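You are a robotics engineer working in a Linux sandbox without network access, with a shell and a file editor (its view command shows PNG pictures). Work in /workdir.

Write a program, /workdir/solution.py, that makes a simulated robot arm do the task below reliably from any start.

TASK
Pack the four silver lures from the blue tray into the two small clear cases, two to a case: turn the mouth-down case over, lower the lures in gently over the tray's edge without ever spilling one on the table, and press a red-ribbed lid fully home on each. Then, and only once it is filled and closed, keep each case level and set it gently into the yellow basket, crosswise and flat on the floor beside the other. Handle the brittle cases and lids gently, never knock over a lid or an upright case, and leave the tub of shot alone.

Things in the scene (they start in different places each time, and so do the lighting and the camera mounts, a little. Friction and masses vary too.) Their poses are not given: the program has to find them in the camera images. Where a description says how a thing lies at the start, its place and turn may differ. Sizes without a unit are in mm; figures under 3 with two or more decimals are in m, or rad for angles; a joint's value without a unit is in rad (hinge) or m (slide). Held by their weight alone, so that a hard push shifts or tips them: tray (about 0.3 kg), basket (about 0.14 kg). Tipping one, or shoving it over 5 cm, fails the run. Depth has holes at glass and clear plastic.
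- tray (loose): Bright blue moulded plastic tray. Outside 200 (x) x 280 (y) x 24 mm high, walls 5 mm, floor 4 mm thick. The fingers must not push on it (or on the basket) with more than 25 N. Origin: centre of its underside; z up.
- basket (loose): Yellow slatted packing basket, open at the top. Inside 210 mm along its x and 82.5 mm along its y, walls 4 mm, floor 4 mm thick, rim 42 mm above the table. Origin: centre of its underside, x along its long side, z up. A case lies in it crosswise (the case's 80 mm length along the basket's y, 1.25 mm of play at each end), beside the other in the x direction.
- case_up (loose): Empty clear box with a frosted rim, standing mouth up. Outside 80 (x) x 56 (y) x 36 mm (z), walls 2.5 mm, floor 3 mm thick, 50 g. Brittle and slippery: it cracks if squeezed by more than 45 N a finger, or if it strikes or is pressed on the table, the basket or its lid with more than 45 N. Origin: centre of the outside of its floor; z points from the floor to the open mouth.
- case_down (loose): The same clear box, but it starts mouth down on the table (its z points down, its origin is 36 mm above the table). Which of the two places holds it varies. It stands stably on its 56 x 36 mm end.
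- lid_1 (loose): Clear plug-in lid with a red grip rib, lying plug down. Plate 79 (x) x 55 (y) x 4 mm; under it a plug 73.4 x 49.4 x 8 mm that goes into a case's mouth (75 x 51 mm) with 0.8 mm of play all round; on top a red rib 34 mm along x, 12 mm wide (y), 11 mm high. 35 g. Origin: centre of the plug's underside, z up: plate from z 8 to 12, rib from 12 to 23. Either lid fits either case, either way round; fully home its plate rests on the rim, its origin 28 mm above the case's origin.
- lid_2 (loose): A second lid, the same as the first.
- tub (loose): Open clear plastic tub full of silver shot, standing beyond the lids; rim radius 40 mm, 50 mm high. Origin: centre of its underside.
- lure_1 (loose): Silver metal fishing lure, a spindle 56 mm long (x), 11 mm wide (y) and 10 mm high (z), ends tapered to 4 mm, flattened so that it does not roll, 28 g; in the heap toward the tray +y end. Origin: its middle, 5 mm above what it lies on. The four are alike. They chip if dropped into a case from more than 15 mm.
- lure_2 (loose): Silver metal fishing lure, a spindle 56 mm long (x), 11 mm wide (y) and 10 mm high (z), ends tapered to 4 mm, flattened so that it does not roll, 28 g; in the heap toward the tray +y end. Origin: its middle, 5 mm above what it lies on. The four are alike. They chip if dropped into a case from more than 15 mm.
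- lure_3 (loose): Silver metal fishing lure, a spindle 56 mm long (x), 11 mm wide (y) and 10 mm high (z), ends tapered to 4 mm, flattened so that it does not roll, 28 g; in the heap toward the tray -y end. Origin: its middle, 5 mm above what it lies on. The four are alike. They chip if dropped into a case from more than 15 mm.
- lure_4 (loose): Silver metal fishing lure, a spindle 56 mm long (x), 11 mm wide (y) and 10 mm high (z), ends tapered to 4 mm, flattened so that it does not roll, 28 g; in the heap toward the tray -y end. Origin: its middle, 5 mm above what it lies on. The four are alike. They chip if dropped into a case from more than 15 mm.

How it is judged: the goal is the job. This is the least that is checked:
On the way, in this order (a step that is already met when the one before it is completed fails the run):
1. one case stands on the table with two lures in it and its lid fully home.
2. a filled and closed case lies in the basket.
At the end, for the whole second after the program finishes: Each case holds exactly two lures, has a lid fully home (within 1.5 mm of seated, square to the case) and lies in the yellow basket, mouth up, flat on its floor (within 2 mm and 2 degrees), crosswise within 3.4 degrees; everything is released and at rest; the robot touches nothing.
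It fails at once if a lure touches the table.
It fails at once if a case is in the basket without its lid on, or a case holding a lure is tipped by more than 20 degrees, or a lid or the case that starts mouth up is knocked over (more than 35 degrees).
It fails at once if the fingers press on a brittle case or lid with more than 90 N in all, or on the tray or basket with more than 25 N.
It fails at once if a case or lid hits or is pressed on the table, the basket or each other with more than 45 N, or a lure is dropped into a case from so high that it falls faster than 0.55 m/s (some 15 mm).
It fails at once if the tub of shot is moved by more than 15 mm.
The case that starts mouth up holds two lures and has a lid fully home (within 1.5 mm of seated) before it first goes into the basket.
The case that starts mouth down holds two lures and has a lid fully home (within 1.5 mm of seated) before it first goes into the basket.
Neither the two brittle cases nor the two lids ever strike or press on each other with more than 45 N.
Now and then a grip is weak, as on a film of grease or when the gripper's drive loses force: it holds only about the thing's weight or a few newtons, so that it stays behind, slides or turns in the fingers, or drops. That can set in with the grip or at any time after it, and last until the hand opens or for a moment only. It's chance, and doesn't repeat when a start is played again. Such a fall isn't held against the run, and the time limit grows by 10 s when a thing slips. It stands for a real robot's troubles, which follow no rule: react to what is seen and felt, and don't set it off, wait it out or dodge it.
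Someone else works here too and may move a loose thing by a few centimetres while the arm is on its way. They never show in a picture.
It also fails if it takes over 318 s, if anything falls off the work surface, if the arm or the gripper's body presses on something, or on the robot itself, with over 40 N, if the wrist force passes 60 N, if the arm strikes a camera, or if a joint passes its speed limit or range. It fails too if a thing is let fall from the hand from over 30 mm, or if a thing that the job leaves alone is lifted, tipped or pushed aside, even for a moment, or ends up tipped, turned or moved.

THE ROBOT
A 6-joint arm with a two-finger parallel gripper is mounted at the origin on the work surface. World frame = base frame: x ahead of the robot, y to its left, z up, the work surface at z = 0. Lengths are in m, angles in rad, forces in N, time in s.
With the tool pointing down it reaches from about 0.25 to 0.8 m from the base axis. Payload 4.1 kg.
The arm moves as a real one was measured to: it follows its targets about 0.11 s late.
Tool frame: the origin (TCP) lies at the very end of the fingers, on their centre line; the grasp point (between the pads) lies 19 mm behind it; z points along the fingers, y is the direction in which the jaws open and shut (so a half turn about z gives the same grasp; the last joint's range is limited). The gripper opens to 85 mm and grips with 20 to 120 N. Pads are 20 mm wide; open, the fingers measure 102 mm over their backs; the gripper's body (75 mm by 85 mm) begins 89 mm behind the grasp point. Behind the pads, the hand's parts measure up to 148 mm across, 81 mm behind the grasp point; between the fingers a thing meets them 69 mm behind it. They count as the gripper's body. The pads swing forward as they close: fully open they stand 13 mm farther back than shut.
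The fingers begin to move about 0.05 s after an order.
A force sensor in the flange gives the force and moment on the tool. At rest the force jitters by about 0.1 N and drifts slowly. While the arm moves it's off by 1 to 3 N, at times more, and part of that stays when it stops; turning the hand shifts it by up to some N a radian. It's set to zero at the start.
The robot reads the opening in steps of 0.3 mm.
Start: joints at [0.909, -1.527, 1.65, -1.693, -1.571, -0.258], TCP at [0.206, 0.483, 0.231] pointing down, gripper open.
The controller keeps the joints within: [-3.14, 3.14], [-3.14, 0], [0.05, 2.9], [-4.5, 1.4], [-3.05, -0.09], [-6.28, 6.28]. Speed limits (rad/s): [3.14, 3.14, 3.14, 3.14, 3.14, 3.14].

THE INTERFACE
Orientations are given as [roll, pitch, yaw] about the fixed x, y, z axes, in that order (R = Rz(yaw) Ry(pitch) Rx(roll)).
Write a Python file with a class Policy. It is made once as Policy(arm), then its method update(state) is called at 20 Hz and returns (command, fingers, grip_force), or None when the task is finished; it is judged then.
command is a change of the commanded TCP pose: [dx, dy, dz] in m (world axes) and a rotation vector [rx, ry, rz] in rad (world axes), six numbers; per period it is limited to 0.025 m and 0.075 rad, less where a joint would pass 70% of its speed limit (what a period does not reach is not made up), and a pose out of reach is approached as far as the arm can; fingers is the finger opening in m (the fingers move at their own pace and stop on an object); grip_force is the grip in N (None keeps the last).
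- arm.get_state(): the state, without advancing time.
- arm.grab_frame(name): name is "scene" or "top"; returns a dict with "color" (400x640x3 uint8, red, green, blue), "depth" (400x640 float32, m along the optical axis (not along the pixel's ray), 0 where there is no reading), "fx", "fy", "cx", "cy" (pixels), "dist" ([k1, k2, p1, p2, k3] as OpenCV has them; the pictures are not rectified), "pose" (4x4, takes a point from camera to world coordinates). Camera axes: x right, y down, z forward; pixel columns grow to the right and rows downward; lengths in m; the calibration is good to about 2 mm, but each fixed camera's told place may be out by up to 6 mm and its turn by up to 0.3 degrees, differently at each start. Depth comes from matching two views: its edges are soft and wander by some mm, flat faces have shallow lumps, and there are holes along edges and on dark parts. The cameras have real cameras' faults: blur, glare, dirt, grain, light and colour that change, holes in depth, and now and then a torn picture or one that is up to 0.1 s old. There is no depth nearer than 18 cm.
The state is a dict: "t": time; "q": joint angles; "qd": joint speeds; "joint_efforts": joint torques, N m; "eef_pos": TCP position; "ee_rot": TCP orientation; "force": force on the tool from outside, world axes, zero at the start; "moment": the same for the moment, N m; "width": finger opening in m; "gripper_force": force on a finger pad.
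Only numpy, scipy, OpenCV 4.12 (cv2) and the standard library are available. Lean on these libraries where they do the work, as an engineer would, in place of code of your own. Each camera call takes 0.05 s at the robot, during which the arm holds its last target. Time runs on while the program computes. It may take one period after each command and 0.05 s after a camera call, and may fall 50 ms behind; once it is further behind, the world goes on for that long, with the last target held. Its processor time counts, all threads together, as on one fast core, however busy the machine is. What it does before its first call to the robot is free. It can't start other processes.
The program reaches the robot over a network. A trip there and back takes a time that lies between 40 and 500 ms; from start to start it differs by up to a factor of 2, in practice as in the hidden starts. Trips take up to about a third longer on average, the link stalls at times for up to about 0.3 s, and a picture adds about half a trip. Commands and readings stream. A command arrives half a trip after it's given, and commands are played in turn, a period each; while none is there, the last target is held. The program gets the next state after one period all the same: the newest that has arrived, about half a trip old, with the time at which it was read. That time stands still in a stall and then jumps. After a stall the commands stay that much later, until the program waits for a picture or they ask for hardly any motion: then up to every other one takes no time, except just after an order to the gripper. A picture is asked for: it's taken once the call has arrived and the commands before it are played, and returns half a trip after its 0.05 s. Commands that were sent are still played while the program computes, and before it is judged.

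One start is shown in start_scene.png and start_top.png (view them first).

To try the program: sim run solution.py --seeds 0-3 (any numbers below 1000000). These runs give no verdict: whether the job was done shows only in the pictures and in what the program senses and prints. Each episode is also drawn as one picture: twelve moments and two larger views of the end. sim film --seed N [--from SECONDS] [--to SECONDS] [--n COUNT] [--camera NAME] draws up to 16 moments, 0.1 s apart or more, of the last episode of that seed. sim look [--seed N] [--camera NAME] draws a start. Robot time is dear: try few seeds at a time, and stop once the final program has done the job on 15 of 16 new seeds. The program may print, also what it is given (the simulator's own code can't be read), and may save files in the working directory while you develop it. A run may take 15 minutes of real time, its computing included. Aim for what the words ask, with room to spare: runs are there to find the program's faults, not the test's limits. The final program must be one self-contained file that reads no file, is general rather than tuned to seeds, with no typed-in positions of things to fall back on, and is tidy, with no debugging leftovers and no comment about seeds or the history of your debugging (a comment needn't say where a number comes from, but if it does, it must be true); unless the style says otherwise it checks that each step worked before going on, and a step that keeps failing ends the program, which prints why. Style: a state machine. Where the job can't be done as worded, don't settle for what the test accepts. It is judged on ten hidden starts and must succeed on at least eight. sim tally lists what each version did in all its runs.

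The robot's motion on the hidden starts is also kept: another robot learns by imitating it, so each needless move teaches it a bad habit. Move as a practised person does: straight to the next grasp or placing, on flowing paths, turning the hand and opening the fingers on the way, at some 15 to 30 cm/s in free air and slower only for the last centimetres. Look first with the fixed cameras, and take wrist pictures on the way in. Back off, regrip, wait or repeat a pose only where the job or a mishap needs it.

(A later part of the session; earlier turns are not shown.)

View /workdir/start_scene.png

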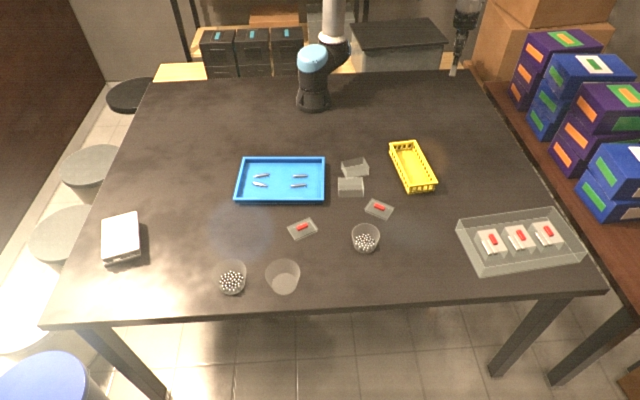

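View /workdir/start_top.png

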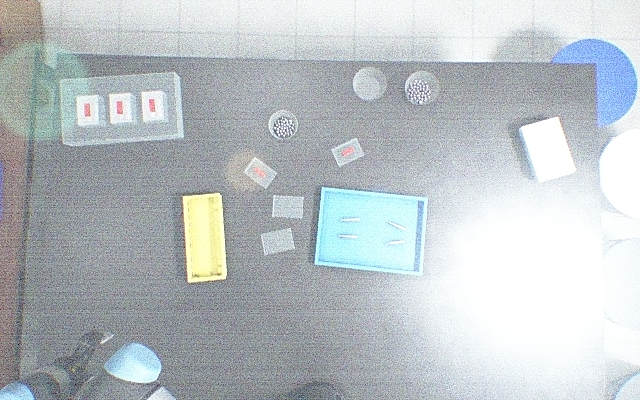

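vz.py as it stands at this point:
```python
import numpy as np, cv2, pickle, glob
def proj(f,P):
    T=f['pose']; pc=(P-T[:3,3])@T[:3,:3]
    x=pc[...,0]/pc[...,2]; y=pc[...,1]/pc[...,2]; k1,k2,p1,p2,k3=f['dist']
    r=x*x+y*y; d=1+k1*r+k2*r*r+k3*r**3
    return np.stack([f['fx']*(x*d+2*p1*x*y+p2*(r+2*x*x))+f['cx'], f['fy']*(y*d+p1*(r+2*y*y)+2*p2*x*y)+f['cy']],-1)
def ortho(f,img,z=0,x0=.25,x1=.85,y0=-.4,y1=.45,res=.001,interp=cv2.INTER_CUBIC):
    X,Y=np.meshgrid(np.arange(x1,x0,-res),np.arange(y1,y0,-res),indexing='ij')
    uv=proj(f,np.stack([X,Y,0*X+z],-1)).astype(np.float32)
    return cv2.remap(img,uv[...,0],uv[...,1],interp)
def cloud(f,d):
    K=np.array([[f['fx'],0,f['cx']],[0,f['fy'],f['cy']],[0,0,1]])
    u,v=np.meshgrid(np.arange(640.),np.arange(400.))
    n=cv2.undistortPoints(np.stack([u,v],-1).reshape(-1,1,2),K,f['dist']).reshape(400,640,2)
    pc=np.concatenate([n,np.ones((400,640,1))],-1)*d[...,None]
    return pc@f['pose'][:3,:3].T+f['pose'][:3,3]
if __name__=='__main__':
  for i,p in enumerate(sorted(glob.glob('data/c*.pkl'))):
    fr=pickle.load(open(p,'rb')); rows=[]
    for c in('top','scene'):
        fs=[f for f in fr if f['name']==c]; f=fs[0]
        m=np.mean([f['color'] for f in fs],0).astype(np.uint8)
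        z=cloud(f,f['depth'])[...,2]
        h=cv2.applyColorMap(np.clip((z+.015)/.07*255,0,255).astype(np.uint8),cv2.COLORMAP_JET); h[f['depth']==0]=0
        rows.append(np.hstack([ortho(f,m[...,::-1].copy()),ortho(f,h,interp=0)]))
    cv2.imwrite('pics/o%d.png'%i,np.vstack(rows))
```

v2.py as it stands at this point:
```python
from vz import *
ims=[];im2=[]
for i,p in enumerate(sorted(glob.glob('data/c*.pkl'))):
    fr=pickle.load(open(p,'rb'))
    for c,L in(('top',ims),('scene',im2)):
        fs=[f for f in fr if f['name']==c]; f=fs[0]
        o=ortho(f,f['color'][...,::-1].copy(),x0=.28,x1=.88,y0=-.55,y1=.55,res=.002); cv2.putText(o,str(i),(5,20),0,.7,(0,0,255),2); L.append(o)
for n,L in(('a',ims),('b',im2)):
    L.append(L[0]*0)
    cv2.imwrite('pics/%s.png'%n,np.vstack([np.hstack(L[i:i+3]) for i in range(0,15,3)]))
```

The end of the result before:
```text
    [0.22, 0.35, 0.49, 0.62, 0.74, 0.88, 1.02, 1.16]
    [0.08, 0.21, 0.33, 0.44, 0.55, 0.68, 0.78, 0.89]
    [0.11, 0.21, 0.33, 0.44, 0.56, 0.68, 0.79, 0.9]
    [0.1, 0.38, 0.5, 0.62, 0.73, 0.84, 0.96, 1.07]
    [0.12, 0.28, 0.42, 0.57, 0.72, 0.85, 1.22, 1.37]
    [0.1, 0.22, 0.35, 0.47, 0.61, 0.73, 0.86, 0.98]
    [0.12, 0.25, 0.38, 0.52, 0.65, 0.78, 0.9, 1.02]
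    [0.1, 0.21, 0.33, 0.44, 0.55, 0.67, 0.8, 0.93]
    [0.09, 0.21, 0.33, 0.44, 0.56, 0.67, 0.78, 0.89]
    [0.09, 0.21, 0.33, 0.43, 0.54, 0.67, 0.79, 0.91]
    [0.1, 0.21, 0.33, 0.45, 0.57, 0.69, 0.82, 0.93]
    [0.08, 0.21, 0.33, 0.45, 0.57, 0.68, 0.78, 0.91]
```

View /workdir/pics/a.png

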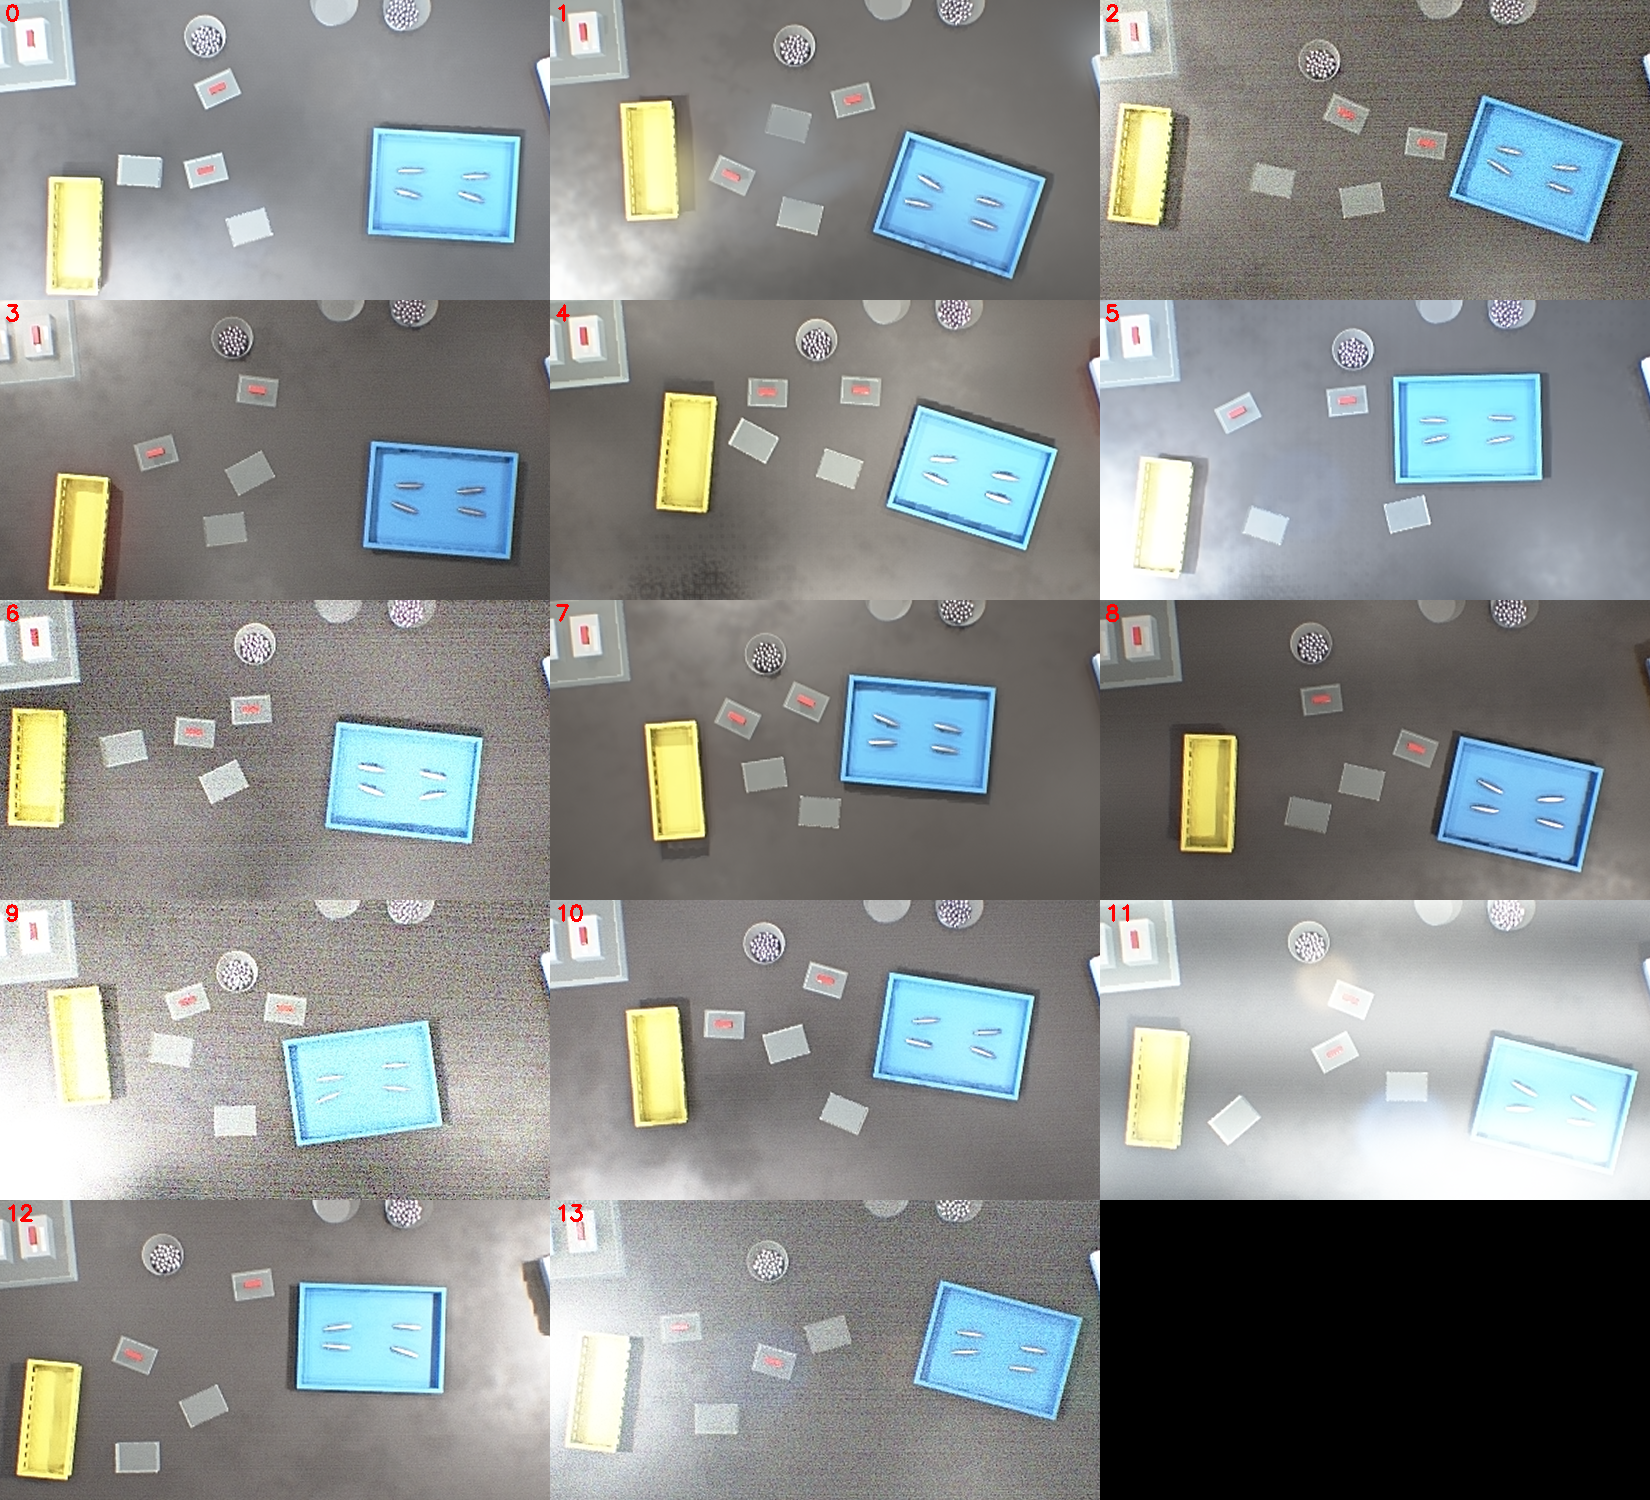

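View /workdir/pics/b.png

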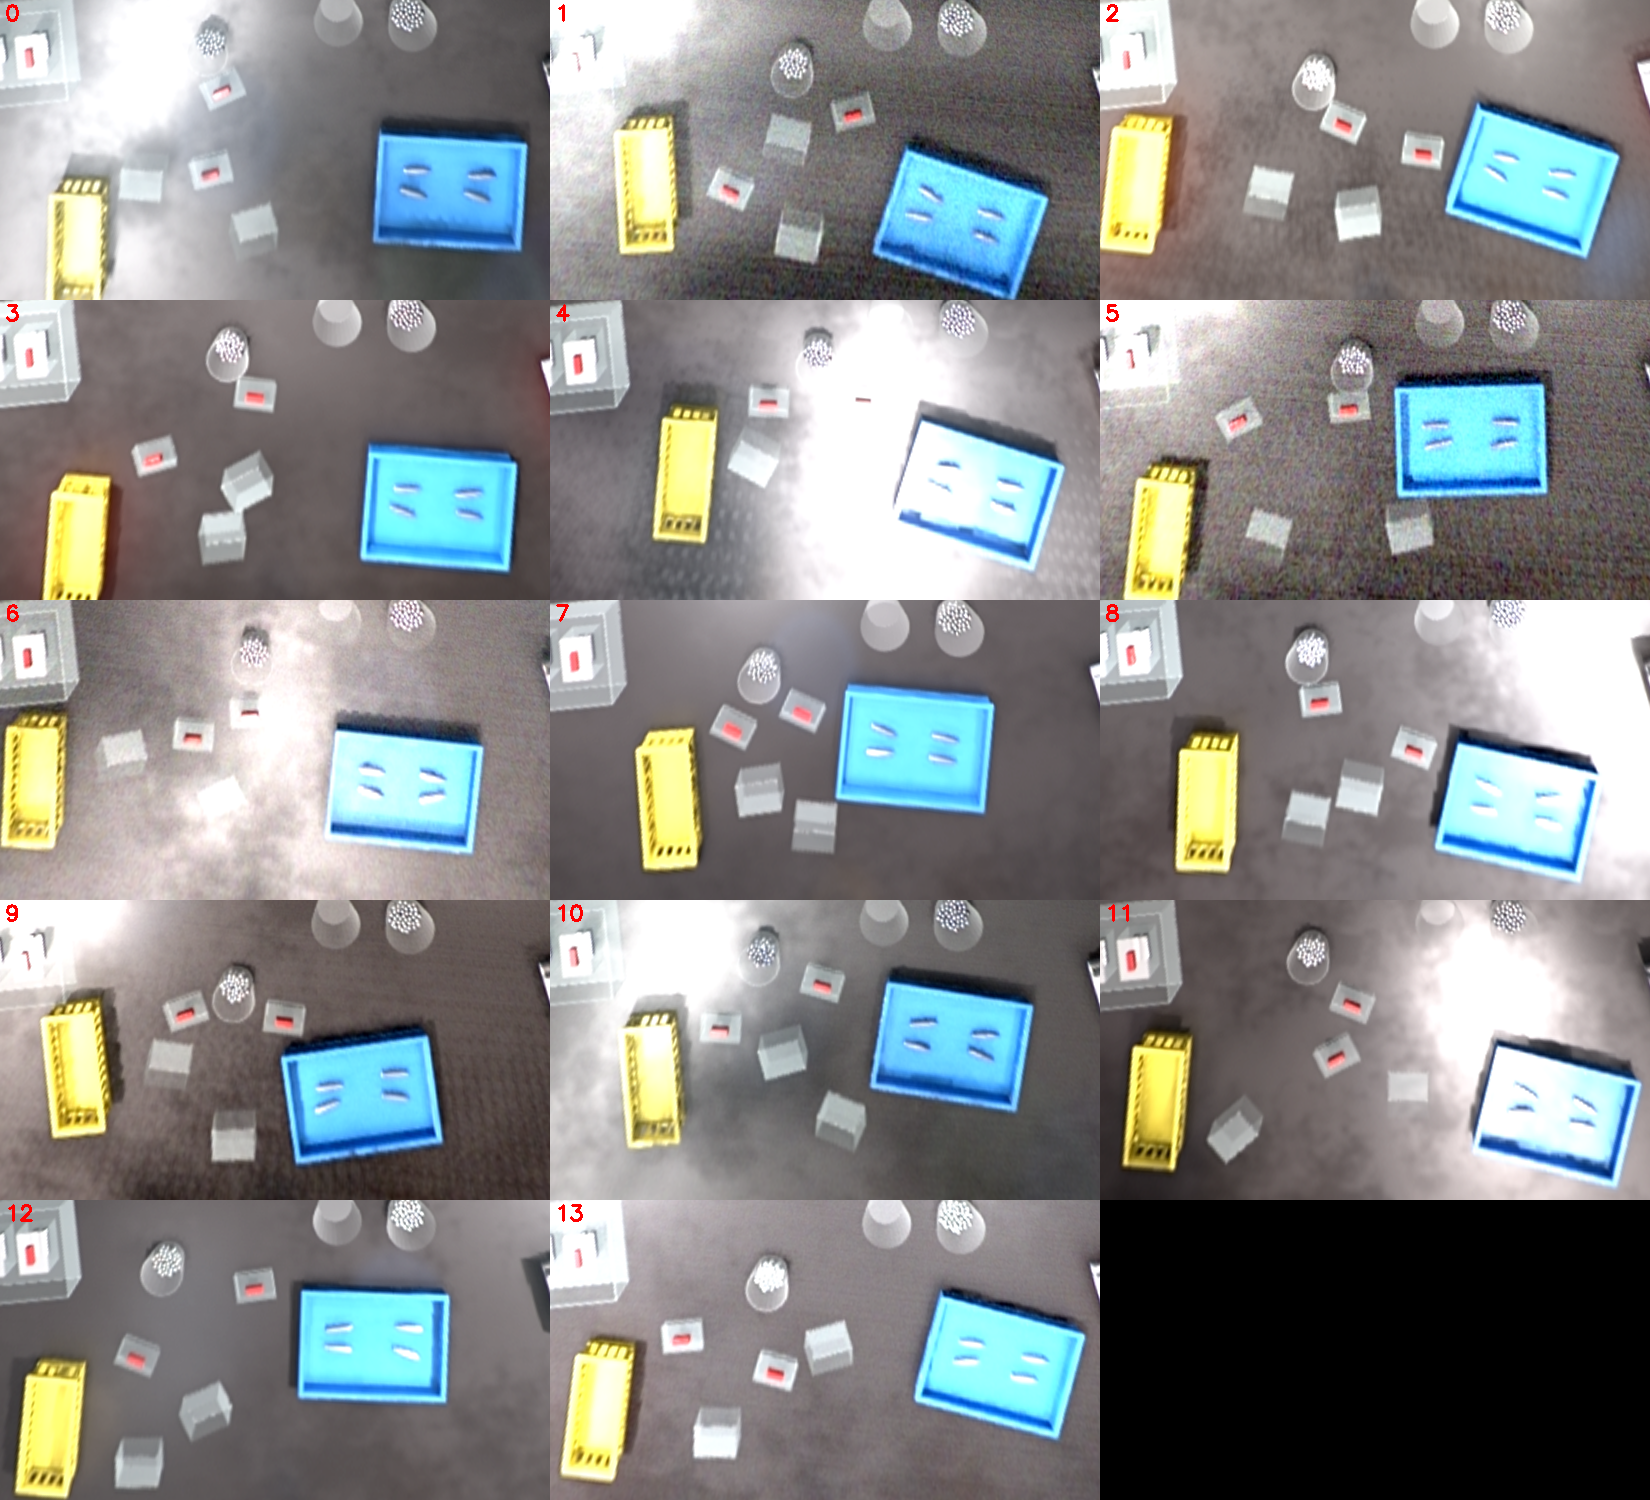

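```bash
cd /workdir; cat > v3.py <<'E'
from vz import *
P=sorted(glob.glob('data/c*.pkl'))
rows=[]
for i in (3,7,9,4):
    fr=pickle.load(open(P[i],'rb')); row=[]
    for c in('top','scene'):
        fs=[f for f in fr if f['name']==c]; f=fs[0]
        u,v=proj(f,np.array([.52,.1,0])).astype(int)
        s=(slice(v-48,v+48),slice(u-52,u+52))
        hole=np.mean([f['depth']==0 for f in fs],0)
        row+= [f['color'][s][...,::-1], np.repeat((hole[s]*255).astype(np.uint8)[...,None],3,2)]
    rows.append(np.hstack(row))
cv2.imwrite('pics/a.png',cv2.resize(np.vstack(rows),None,fx=4,fy=4,interpolation=0))
E
python3 v3.py
```

View /workdir/pics/a.png

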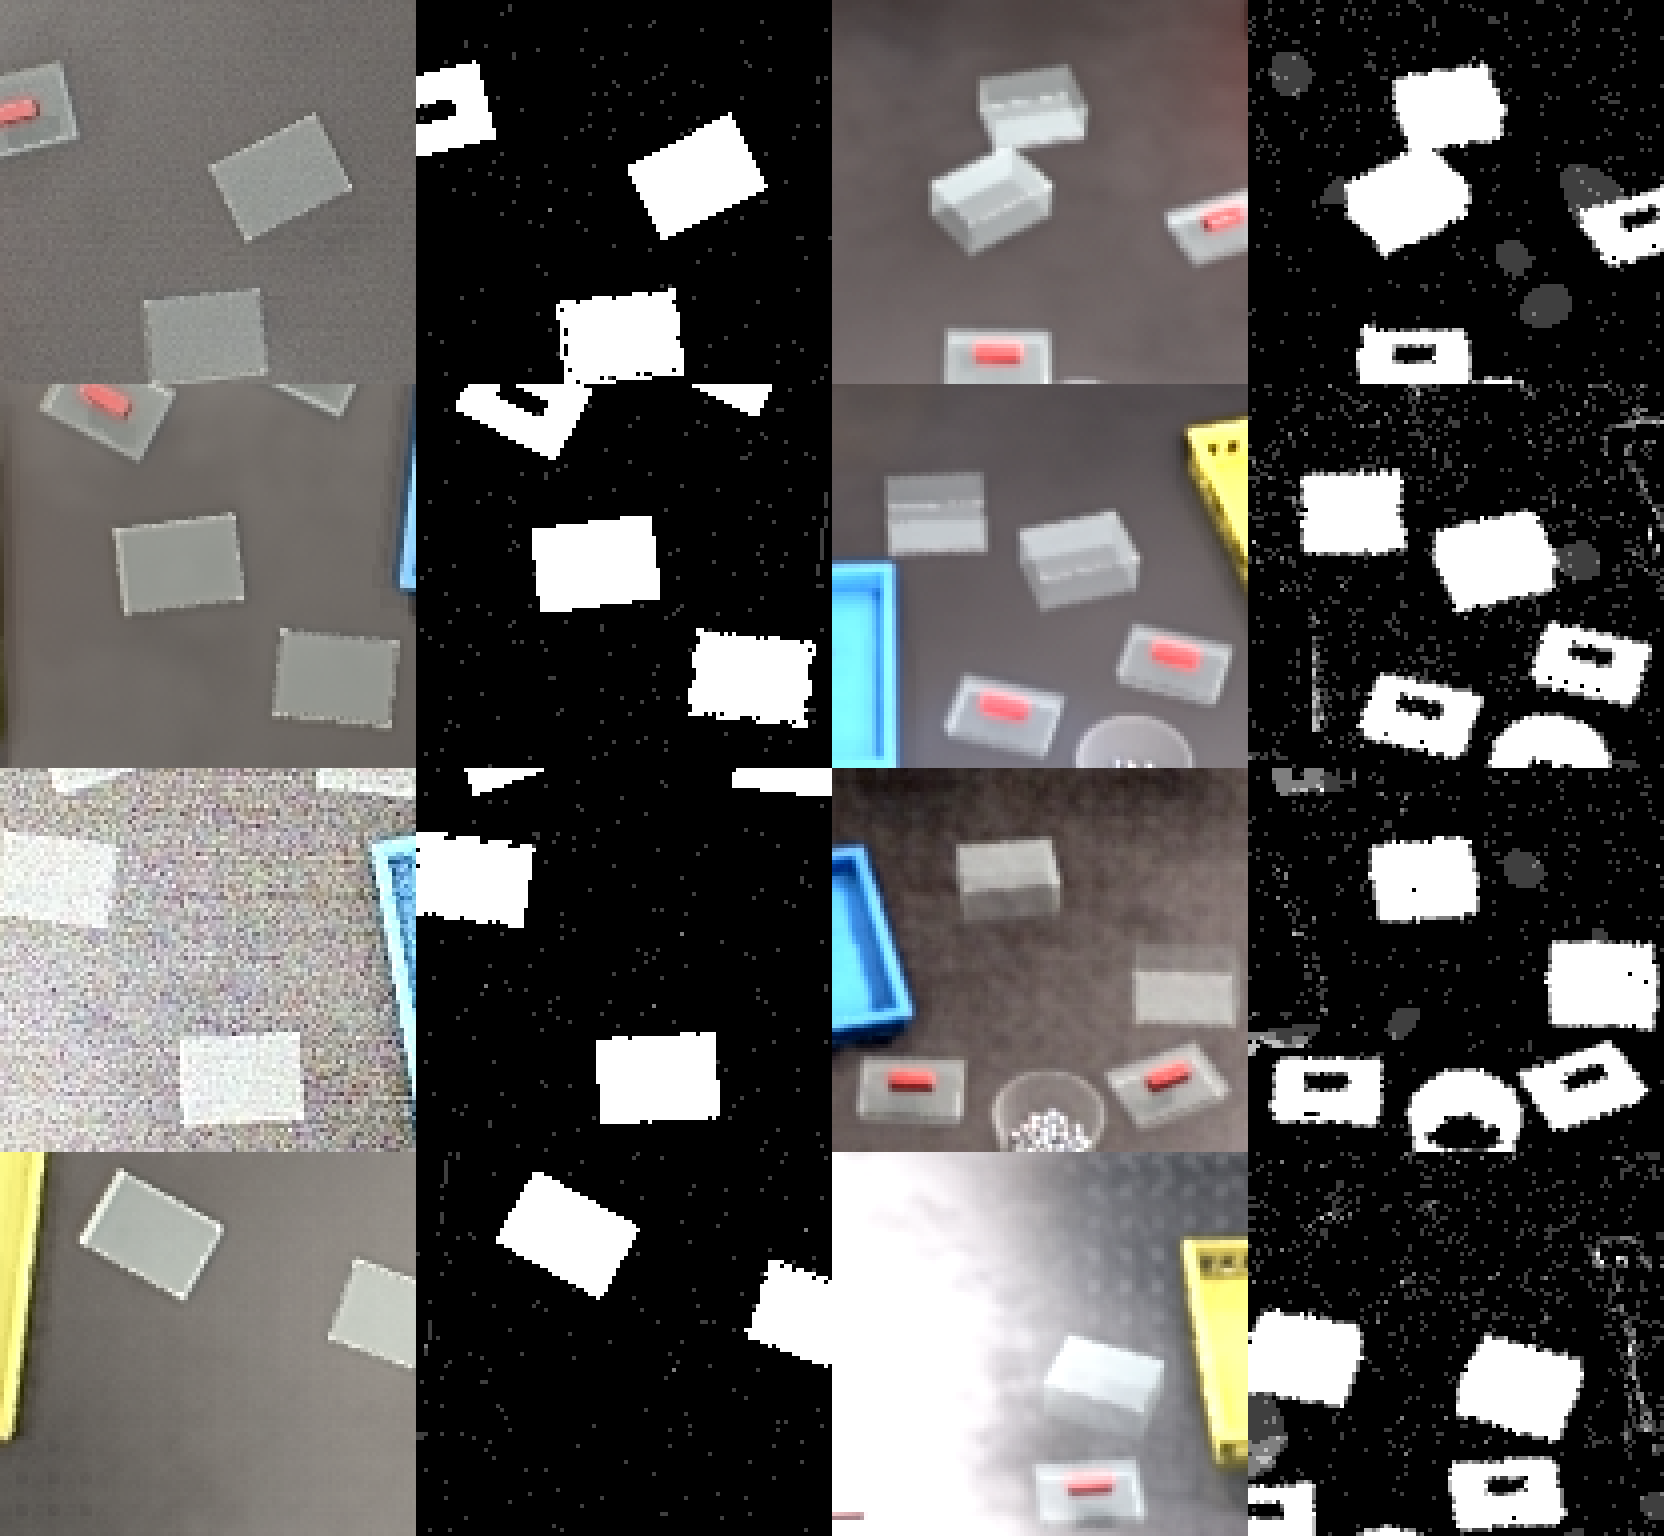

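```bash
cd /workdir; cat > v4.py <<'E'
from vz import *
P=sorted(glob.glob('data/c*.pkl'))
rows=[];r2=[]
for i,p in enumerate(P):
    fr=pickle.load(open(p,'rb')); out=[]
    for c in('top','scene'):
      for f in [f for f in fr if f['name']==c][:2]:
        C=cloud(f,f['depth']); m=(f['depth']>0)&(C[...,0]>.2)&(C[...,0]<.9)&(abs(C[...,1])<.5)&(abs(C[...,2])<.02)
        Q=C[m]; A=np.c_[np.ones(len(Q)),Q[:,0]-.55,Q[:,1]]; k=np.ones(len(Q),bool)
        for _ in range(4):
            w=np.linalg.lstsq(A[k],Q[k,2],rcond=None)[0]; r=Q[:,2]-A@w; k=abs(r)<2.2*r[k].std()
        out.append('%5.1f %5.2f %5.2f (%.1f)'%(w[0]*1e3,*np.degrees(w[1:]),r[k].std()*1e3))
    print(i,' | '.join(out))
    f=fr[0]; C=cloud(f,f['depth'])
    m=(C[...,2]>.025)&(C[...,2]<.06)&(C[...,0]>.25)&(C[...,0]<.72)&(C[...,1]>.22)&(C[...,1]<.55)&(f['depth']>0)
    v,u=np.nonzero(m); u=int(np.median(u)); v=int(np.median(v))
    rows.append(f['color'][v-58:v+58,u-30:u+30,::-1])
cv2.imwrite('pics/a.png',cv2.resize(np.vstack([np.hstack(rows[:7]),np.hstack(rows[7:])]),None,fx=4.5,fy=4.5,interpolation=0))
E
python3 v4.py
```

View /workdir/pics/a.png

```text
0  -1.9 -0.16  0.19 (3.3) |  -1.7 -0.13  0.18 (3.3) |  -6.0 -0.10  0.03 (2.8) |  -6.0 -0.14  0.06 (2.8)
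1  -1.4 -0.04  0.02 (3.2) |  -1.3 -0.01 -0.01 (3.3) |   8.8 -0.33  0.16 (2.9) |   8.8 -0.34  0.19 (2.9)
2   3.3  0.09 -0.03 (3.4) |   3.3  0.14 -0.00 (3.4) |  -1.9 -0.16  0.19 (3.0) |  -1.7 -0.17  0.22 (3.0)
3  -0.4 -0.08 -0.25 (3.4) |  -0.6 -0.07 -0.26 (3.5) |  -2.4  0.01 -0.17 (2.8) |  -2.5 -0.01 -0.14 (3.0)
4  -7.5 -0.00  0.05 (3.4) |  -7.6 -0.00  0.05 (3.5) |  12.2 -0.29 -0.07 (2.7) |  12.0 -0.28 -0.11 (2.8)
5  -1.5  0.00  0.10 (3.4) |  -1.5 -0.02  0.06 (3.5) |   5.4 -0.24 -0.14 (2.9) |   5.2 -0.19 -0.19 (2.9)
6   6.1  0.03 -0.14 (3.3) |   6.1  0.04 -0.13 (3.3) |   3.1  0.15  0.11 (2.9) |   3.2  0.10  0.10 (2.9)
7  -6.4  0.25  0.00 (3.3) |  -6.6  0.26 -0.03 (3.4) |  10.3 -0.20 -0.02 (2.8) |  10.3 -0.21  0.01 (2.8)
8   0.7 -0.06 -0.10 (3.3) |   0.6 -0.08 -0.14 (3.4) |  -5.1  0.16 -0.29 (2.9) |  -4.9  0.13 -0.24 (2.9)
9   1.0  0.04 -0.03 (3.4) |   1.2  0.06 -0.02 (3.4) |  -0.6  0.02  0.24 (2.9) |  -0.5  0.00  0.21 (2.8)
10  -2.0  0.01  0.19 (3.4) |  -2.2 -0.01  0.19 (3.5) |  -3.9  0.14  0.09 (2.9) |  -3.9  0.16  0.13 (2.9)
11   0.2 -0.21 -0.11 (3.5) |   0.3 -0.23 -0.10 (3.4) |   5.1 -0.24 -0.03 (2.9) |   5.1 -0.20 -0.06 (2.9)
12  -2.8  0.11  0.19 (3.4) |  -2.7  0.14  0.17 (3.4) |  -2.1  0.18 -0.19 (3.0) |  -1.8  0.16 -0.17 (3.0)
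13   4.4  0.41  0.11 (3.4) |   4.2  0.42  0.13 (3.4) |  -2.8  0.07 -0.05 (3.0) |  -2.7  0.06 -0.04 (3.0)
```

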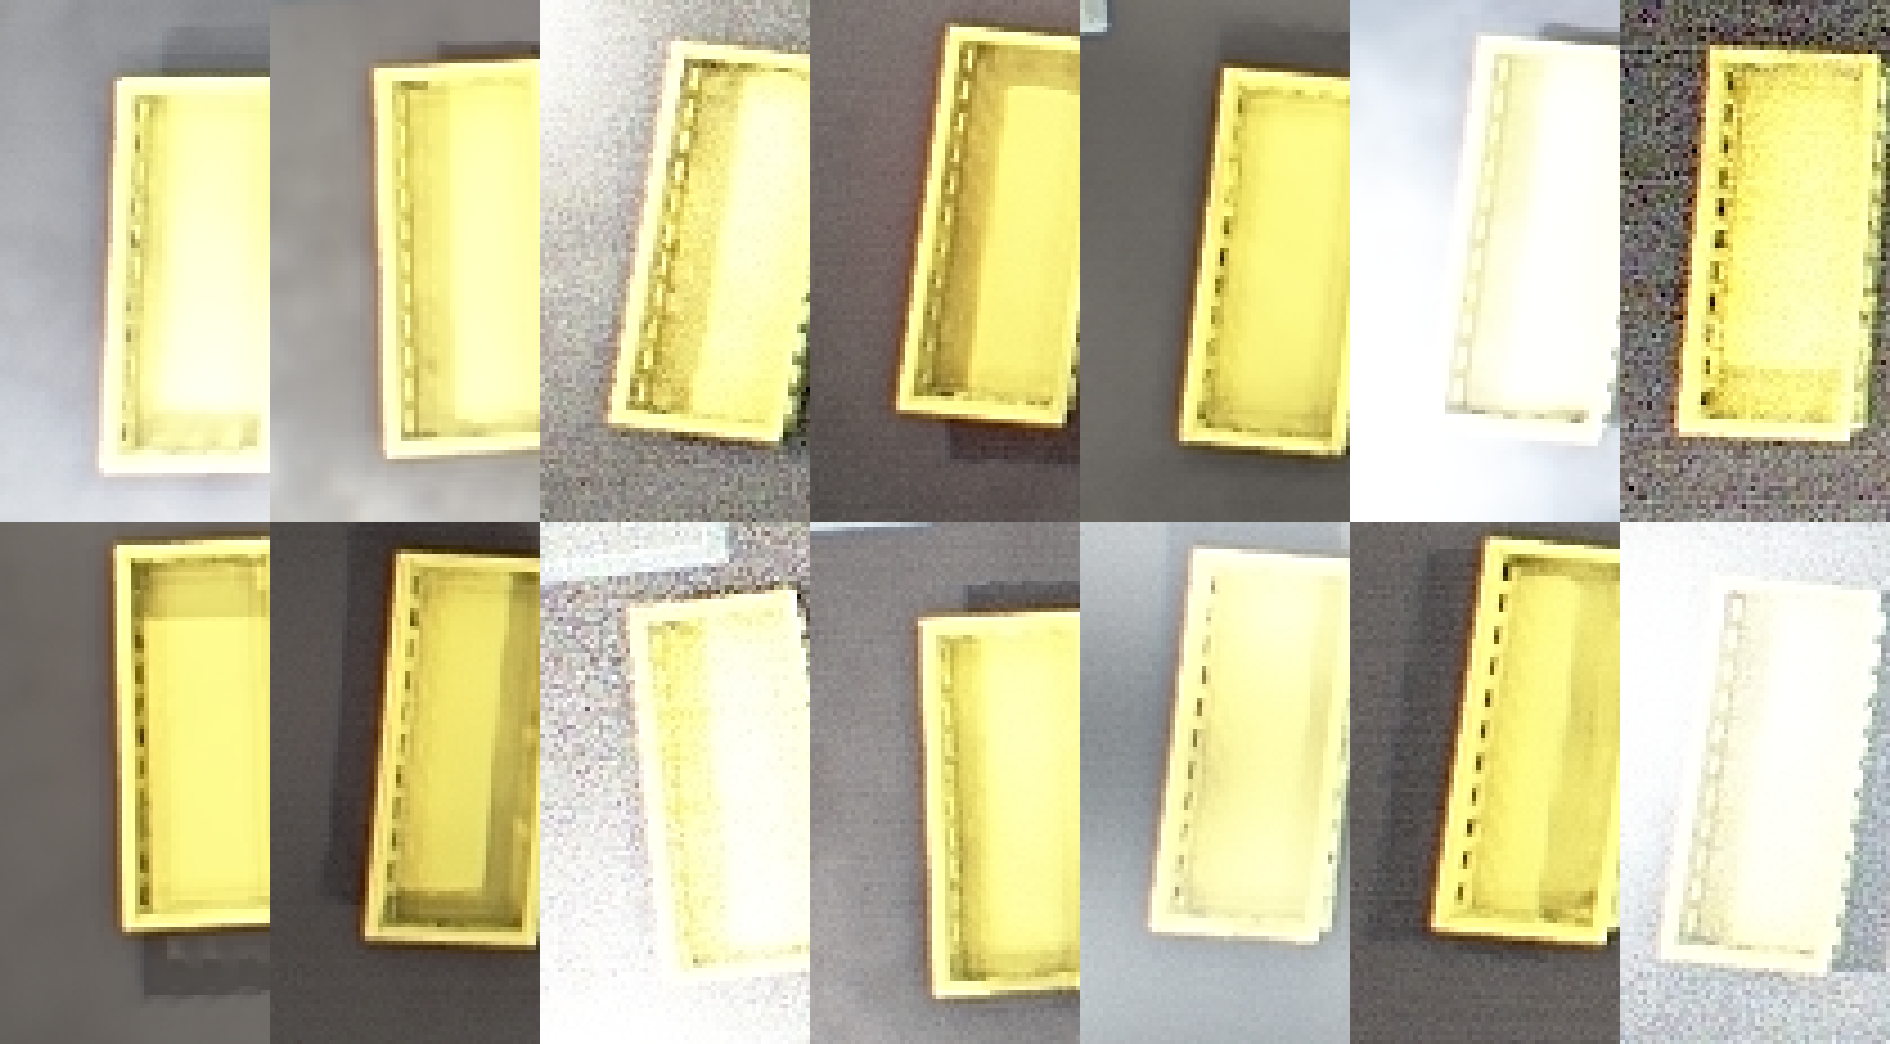

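```bash
cd /workdir; cat > v5.py <<'E'
from vz import *
from scipy.optimize import least_squares
from scipy.special import expit
np.set_printoptions(linewidth=250,precision=2,suppress=True)
P=sorted(glob.glob('data/c*.pkl'))
def box(a,b,z0,z1): return np.array([[i*a/2,j*b/2,z] for i in(-1,1) for j in(-1,1) for z in(z0,z1)])
CASE=box(.08,.056,0,.036); LID=np.vstack([box(.079,.055,.008,.012),box(.0734,.0494,0,.008)])
def place(V,p):
    c,s=np.cos(p[2]),np.sin(p[2]); return V@np.array([[c,s,0],[-s,c,0],[0,0,1]])+[p[0],p[1],0]
def sd(uv,px):
    h=uv[cv2.convexHull(uv.astype(np.float32),returnPoints=False)[:,0]]; e=np.roll(h,-1,0)-h
    n=np.c_[e[:,1],-e[:,0]]/np.linalg.norm(e,axis=1)[:,None]
    return (px@n.T-(h*n).sum(1)).max(1)
def fit(f,V,p):
    p=np.r_[p,0]
    for sg in(1.5,.6,.25):
        uv=proj(f,place(V,p)); lo=uv.min(0).astype(int)-6; hi=uv.max(0).astype(int)+7
        px=np.mgrid[lo[0]:hi[0],lo[1]:hi[1]].reshape(2,-1).T; px=px[abs(sd(uv,px))<1.5+2*sg]
        y=(f['depth'][px[:,1],px[:,0]]==0)*1.
        p=least_squares(lambda q:expit(-(sd(proj(f,place(V,q)),px)-q[3])/sg)-y,p,x_scale=[.001,.001,.02,.3]).x
    d=sd(proj(f,place(V,p)),px)-p[3]
    z=cloud(f,f['depth'])[px[:,1],px[:,0],2]
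    return p,((d<0)!=y).sum(),np.round(1e3*z[(d+p[3]<-.2)&(y==0)])[:8], np.median(z[(d>0)&(d<1)&(y==0)])*1e3-np.median(z[(d>1.5)&(y==0)])*1e3
for i,p in enumerate(P[:8]):
    fr=pickle.load(open(p,'rb')); f=fr[0]
    h=ortho(f,((f['depth']==0)*255).astype(np.uint8),z=.02,x0=.3,x1=.8,y0=-.2,y1=.4,res=.002,interp=1)
    for c in cv2.findContours((h>128).astype(np.uint8),cv2.RETR_EXTERNAL,1)[0]:
        (u,v),(a,b),an=cv2.minAreaRect(c)
        if a<b:a,b,an=b,a,an+90
        if not(36<a<48 and 24<b<34):continue
        lid=h[int(v),int(u)]<128
        g=[.8-v*.002,.4-u*.002,np.pi/2-np.radians(an)]
        print(i,'lid ' if lid else 'case',end=' ')
        q=[]
        for f2 in fr[:2]:
            r=fit(f2,LID if lid else CASE,g); q.append(r[0]*[1e3,1e3,57.3,1]); print('| grow %.2f bad %d %s %.1f'%(r[0][3],*r[1:]),end='')
        print('\n      ',q[0][:3],(q[1]-q[0])[:3])
E
python3 v5.py; cat > v6.py <<'E'
from vz import *
P=sorted(glob.glob('data/c*.pkl'))
L=[]
for i in (3,7,8,4,11,6):
    fr=pickle.load(open(P[i],'rb')); f=fr[0]
    o=ortho(f,f['color'][...,::-1].copy(),z=.042,x0=.25,x1=.72,y0=.2,y1=.58,res=.0005)
    m=(o[...,2].astype(int)-o[...,0]>40)&(o[...,1]>150); v,u=np.nonzero(m); u=int(np.median(u)); v=int(np.median(v))
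    o=cv2.copyMakeBorder(o,300,300,300,300,0); L.append(o[v+30:v+570,u+160:u+440])
cv2.imwrite('pics/a.png',np.hstack(L))
E
python3 v6.py
```

View /workdir/pics/a.png

```text
0 case | grow -0.10 bad 38 [-3. -1. -1.  6.  0. -3.  1.  1.] -0.4| grow 0.36 bad 36 [-4. -2. -4.] 0.3
       [427.74  52.4  -73.11] [ 10.27 -11.71  -1.75]
0 case | grow -0.00 bad 14 [-5.  5.] 0.1| grow 0.43 bad 53 [-13.] -2.4
       [538.03 267.21  86.47] [  7.98 -11.07  -0.99]
0 lid  | grow -0.03 bad 4 [] -0.3| grow 0.32 bad 38 [ -3.   2. -10.  -3.  -7.] 1.2
       [540.01 137.79 -76.23] [  9.53 -12.21   0.83]
0 lid  | grow -0.04 bad 4 [] 1.3| grow 2.56 bad 34 [  4.   3. -13.  -8.  -9.] 0.4
       [702.   114.69 -65.73] [ 12.97 -20.57 -16.17]
1 case | grow 0.06 bad 3 [] -0.9| grow 0.63 bad 42 [11.] nan
       [450.52  49.66  76.67] [-17.46   0.1   -1.19]
1 lid  | grow -0.02 bad 2 [] 0.1| grow 0.43 bad 37 [13. 15. 17.] -0.3
       [530.21 185.1   65.77] [-17.73   0.9   -1.13]
1 case | grow -0.01 bad 22 [-3. -2. -3. -4. -2.  2.  0.  1.] -1.0| grow 0.48 bad 43 [7. 4. 8.] 1.6
       [632.53  73.4   75.76] [-15.16   0.06   0.4 ]
1 lid  | grow -0.04 bad 4 [] 0.6| grow 0.53 bad 43 [13.  7. 15.] nan
       [679.63 -54.68 -75.95] [-15.1    0.14   2.57]
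2 case | grow 0.07 bad 7 [] -0.5| grow 0.51 bad 35 [1.] nan
       [481.88  27.29 -80.86] [-6.28  5.23 -0.49]
2 case | grow -0.08 bad 26 [ 6.  2.  4.  1.  1. -1.  6.  3.] -0.2| grow 0.40 bad 44 [ 2. -2. -3.] 1.7
       [519.76 203.98  78.12] [-5.56  4.89  0.14]
2 lid  | grow 0.01 bad 2 [] 0.5| grow 0.11 bad 33 [ 6.  1.  5.  1. -1.  5. -2.] 2.2
       [ 593.36 -100.57   81.21] [-6.24  6.44 -0.06]
2 lid  | grow 0.04 bad 4 [] -0.3| grow 0.36 bad 45 [-1. -3. -2.  3.  2.] 0.1
       [651.86  57.84  66.12] [-7.37  5.36  0.14]
3 case | grow -0.00 bad 21 [-6. -2. -6. -6. -4. -2. -1. -5.] -0.6| grow 0.42 bad 49 [1.] 1.7
       [423.62  99.77 -82.35] [ 5.28  2.48 -0.24]
3 case | grow 0.07 bad 1 [] 0.3| grow 0.45 bad 48 [] 1.7
       [534.13  50.33 -61.59] [0.27 2.63 1.01]
3 lid  | grow -0.02 bad 2 [] 0.4| grow 0.31 bad 39 [ 4. -8. -8. -6.] -1.1
       [574.76 236.45 -74.43] [ 1.81  1.09 -0.64]
3 lid  | grow -0.01 bad 5 [] 0.1| grow 0.35 bad 53 [3.] 0.1
       [698.22  35.89  82.93] [1.1  4.47 0.94]
4 case | grow -0.13 bad 37 [ -5. -14. -10.  -5.  -5.  -0.  -3.  -6.] -0.2| grow 0.80 bad 54 [11.  6. 14.] nan
       [542.61 -27.96  71.08] [-9.86 -6.02 -3.6 ]
4 case | grow 0.01 bad 1 [] 0.4| grow 0.47 bad 38 [17.] -0.5
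       [597.41 141.41  61.7 ] [-10.56  -4.13  -1.  ]
4 lid  | grow -0.10 bad 3 [] 1.3| grow 0.55 bad 37 [11.] nan
       [694.41 114.85  87.46] [-9.21 -3.11  0.95]
4 lid  | grow -0.07 bad 5 [] -2.5| grow 0.31 bad 34 [] -0.7
       [698.2  -69.82  86.11] [-8.6  -4.88  0.82]
5 case | grow -0.05 bad 13 [-0. -0.  4.  2. -0. -1. -3.] -0.6| grow 0.55 bad 42 [ 6.  7. 11.  7.] -0.0
       [430.33 218.15  72.05] [-2.53 -6.27  0.29]
5 case | grow 0.03 bad 1 [] 0.4| grow 0.54 bad 56 [] -21.9
       [453.68 -61.55 -76.76] [-2.62 -7.09 -0.87]
5 lid  | grow -0.08 bad 4 [] 0.2| grow 0.36 bad 32 [3.] 0.7
       [654.06 273.08 -63.01] [-2.77 -4.21  0.68]
5 lid  | grow -0.08 bad 3 [] -0.2| grow 1.60 bad 82 [ 2.  4.  7.  7. 11. 13. 11. 10.] nan
       [677.74  55.8  -83.88] [ 7.41 -6.39  3.74]
6 case | grow 0.03 bad 11 [12.] 0.2| grow 0.40 bad 30 [] -0.0
       [517.91 101.12 -64.42] [ 2.31  1.06 -0.84]
6 case | grow -0.05 bad 12 [ 2.  7. 13.  9.  1.  7.] -0.2| grow 0.56 bad 36 [9.] nan
       [583.45 300.12 -78.01] [ 3.17  1.16 -0.35]
6 lid  | grow -0.00 bad 3 [] 0.3| grow 0.37 bad 49 [2. 5. 4. 4. 3. 3.] 0.3
       [615.96 160.4   85.23] [3.91 0.75 1.58]
6 lid  | grow -0.05 bad 5 [] -0.5| grow 0.39 bad 39 [ 0.  4. 13. -0.] 1.8
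       [660.87  48.23 -86.24] [4.08 0.96 0.13]
7 case | grow -0.11 bad 45 [ -3.  -4. -11.  -5.  -8.  -2.  -5.   0.] -0.3| grow 0.39 bad 49 [11. 11.  4.  2.  9.] -0.9
       [457.6   12.16  85.47] [-10.36   7.99  -3.24]
7 case | grow -0.01 bad 2 [] 0.6| grow 0.55 bad 46 [] nan
       [530.81 119.12 -81.29] [-10.3    7.65   0.8 ]
7 lid  | grow -0.04 bad 4 [] -0.6| grow 0.61 bad 46 [11. 14. 10. 14.  6.] nan
       [642.48 174.33  63.91] [-9.7   7.04 -0.02]
7 lid  | grow -0.09 bad 3 [] 0.3| grow 0.36 bad 41 [14. 13.  9.] 0.6
       [675.7   37.9   65.84] [-9.16  6.4  -0.86]
numpy/_core/fromnumeric.py:3860: RuntimeWarning: Mean of empty slice.
  return _methods._mean(a, axis=axis, dtype=dtype,
numpy/_core/_methods.py:144: RuntimeWarning: invalid value encountered in scalar divide
  ret = ret.dtype.type(ret / rcount)
```

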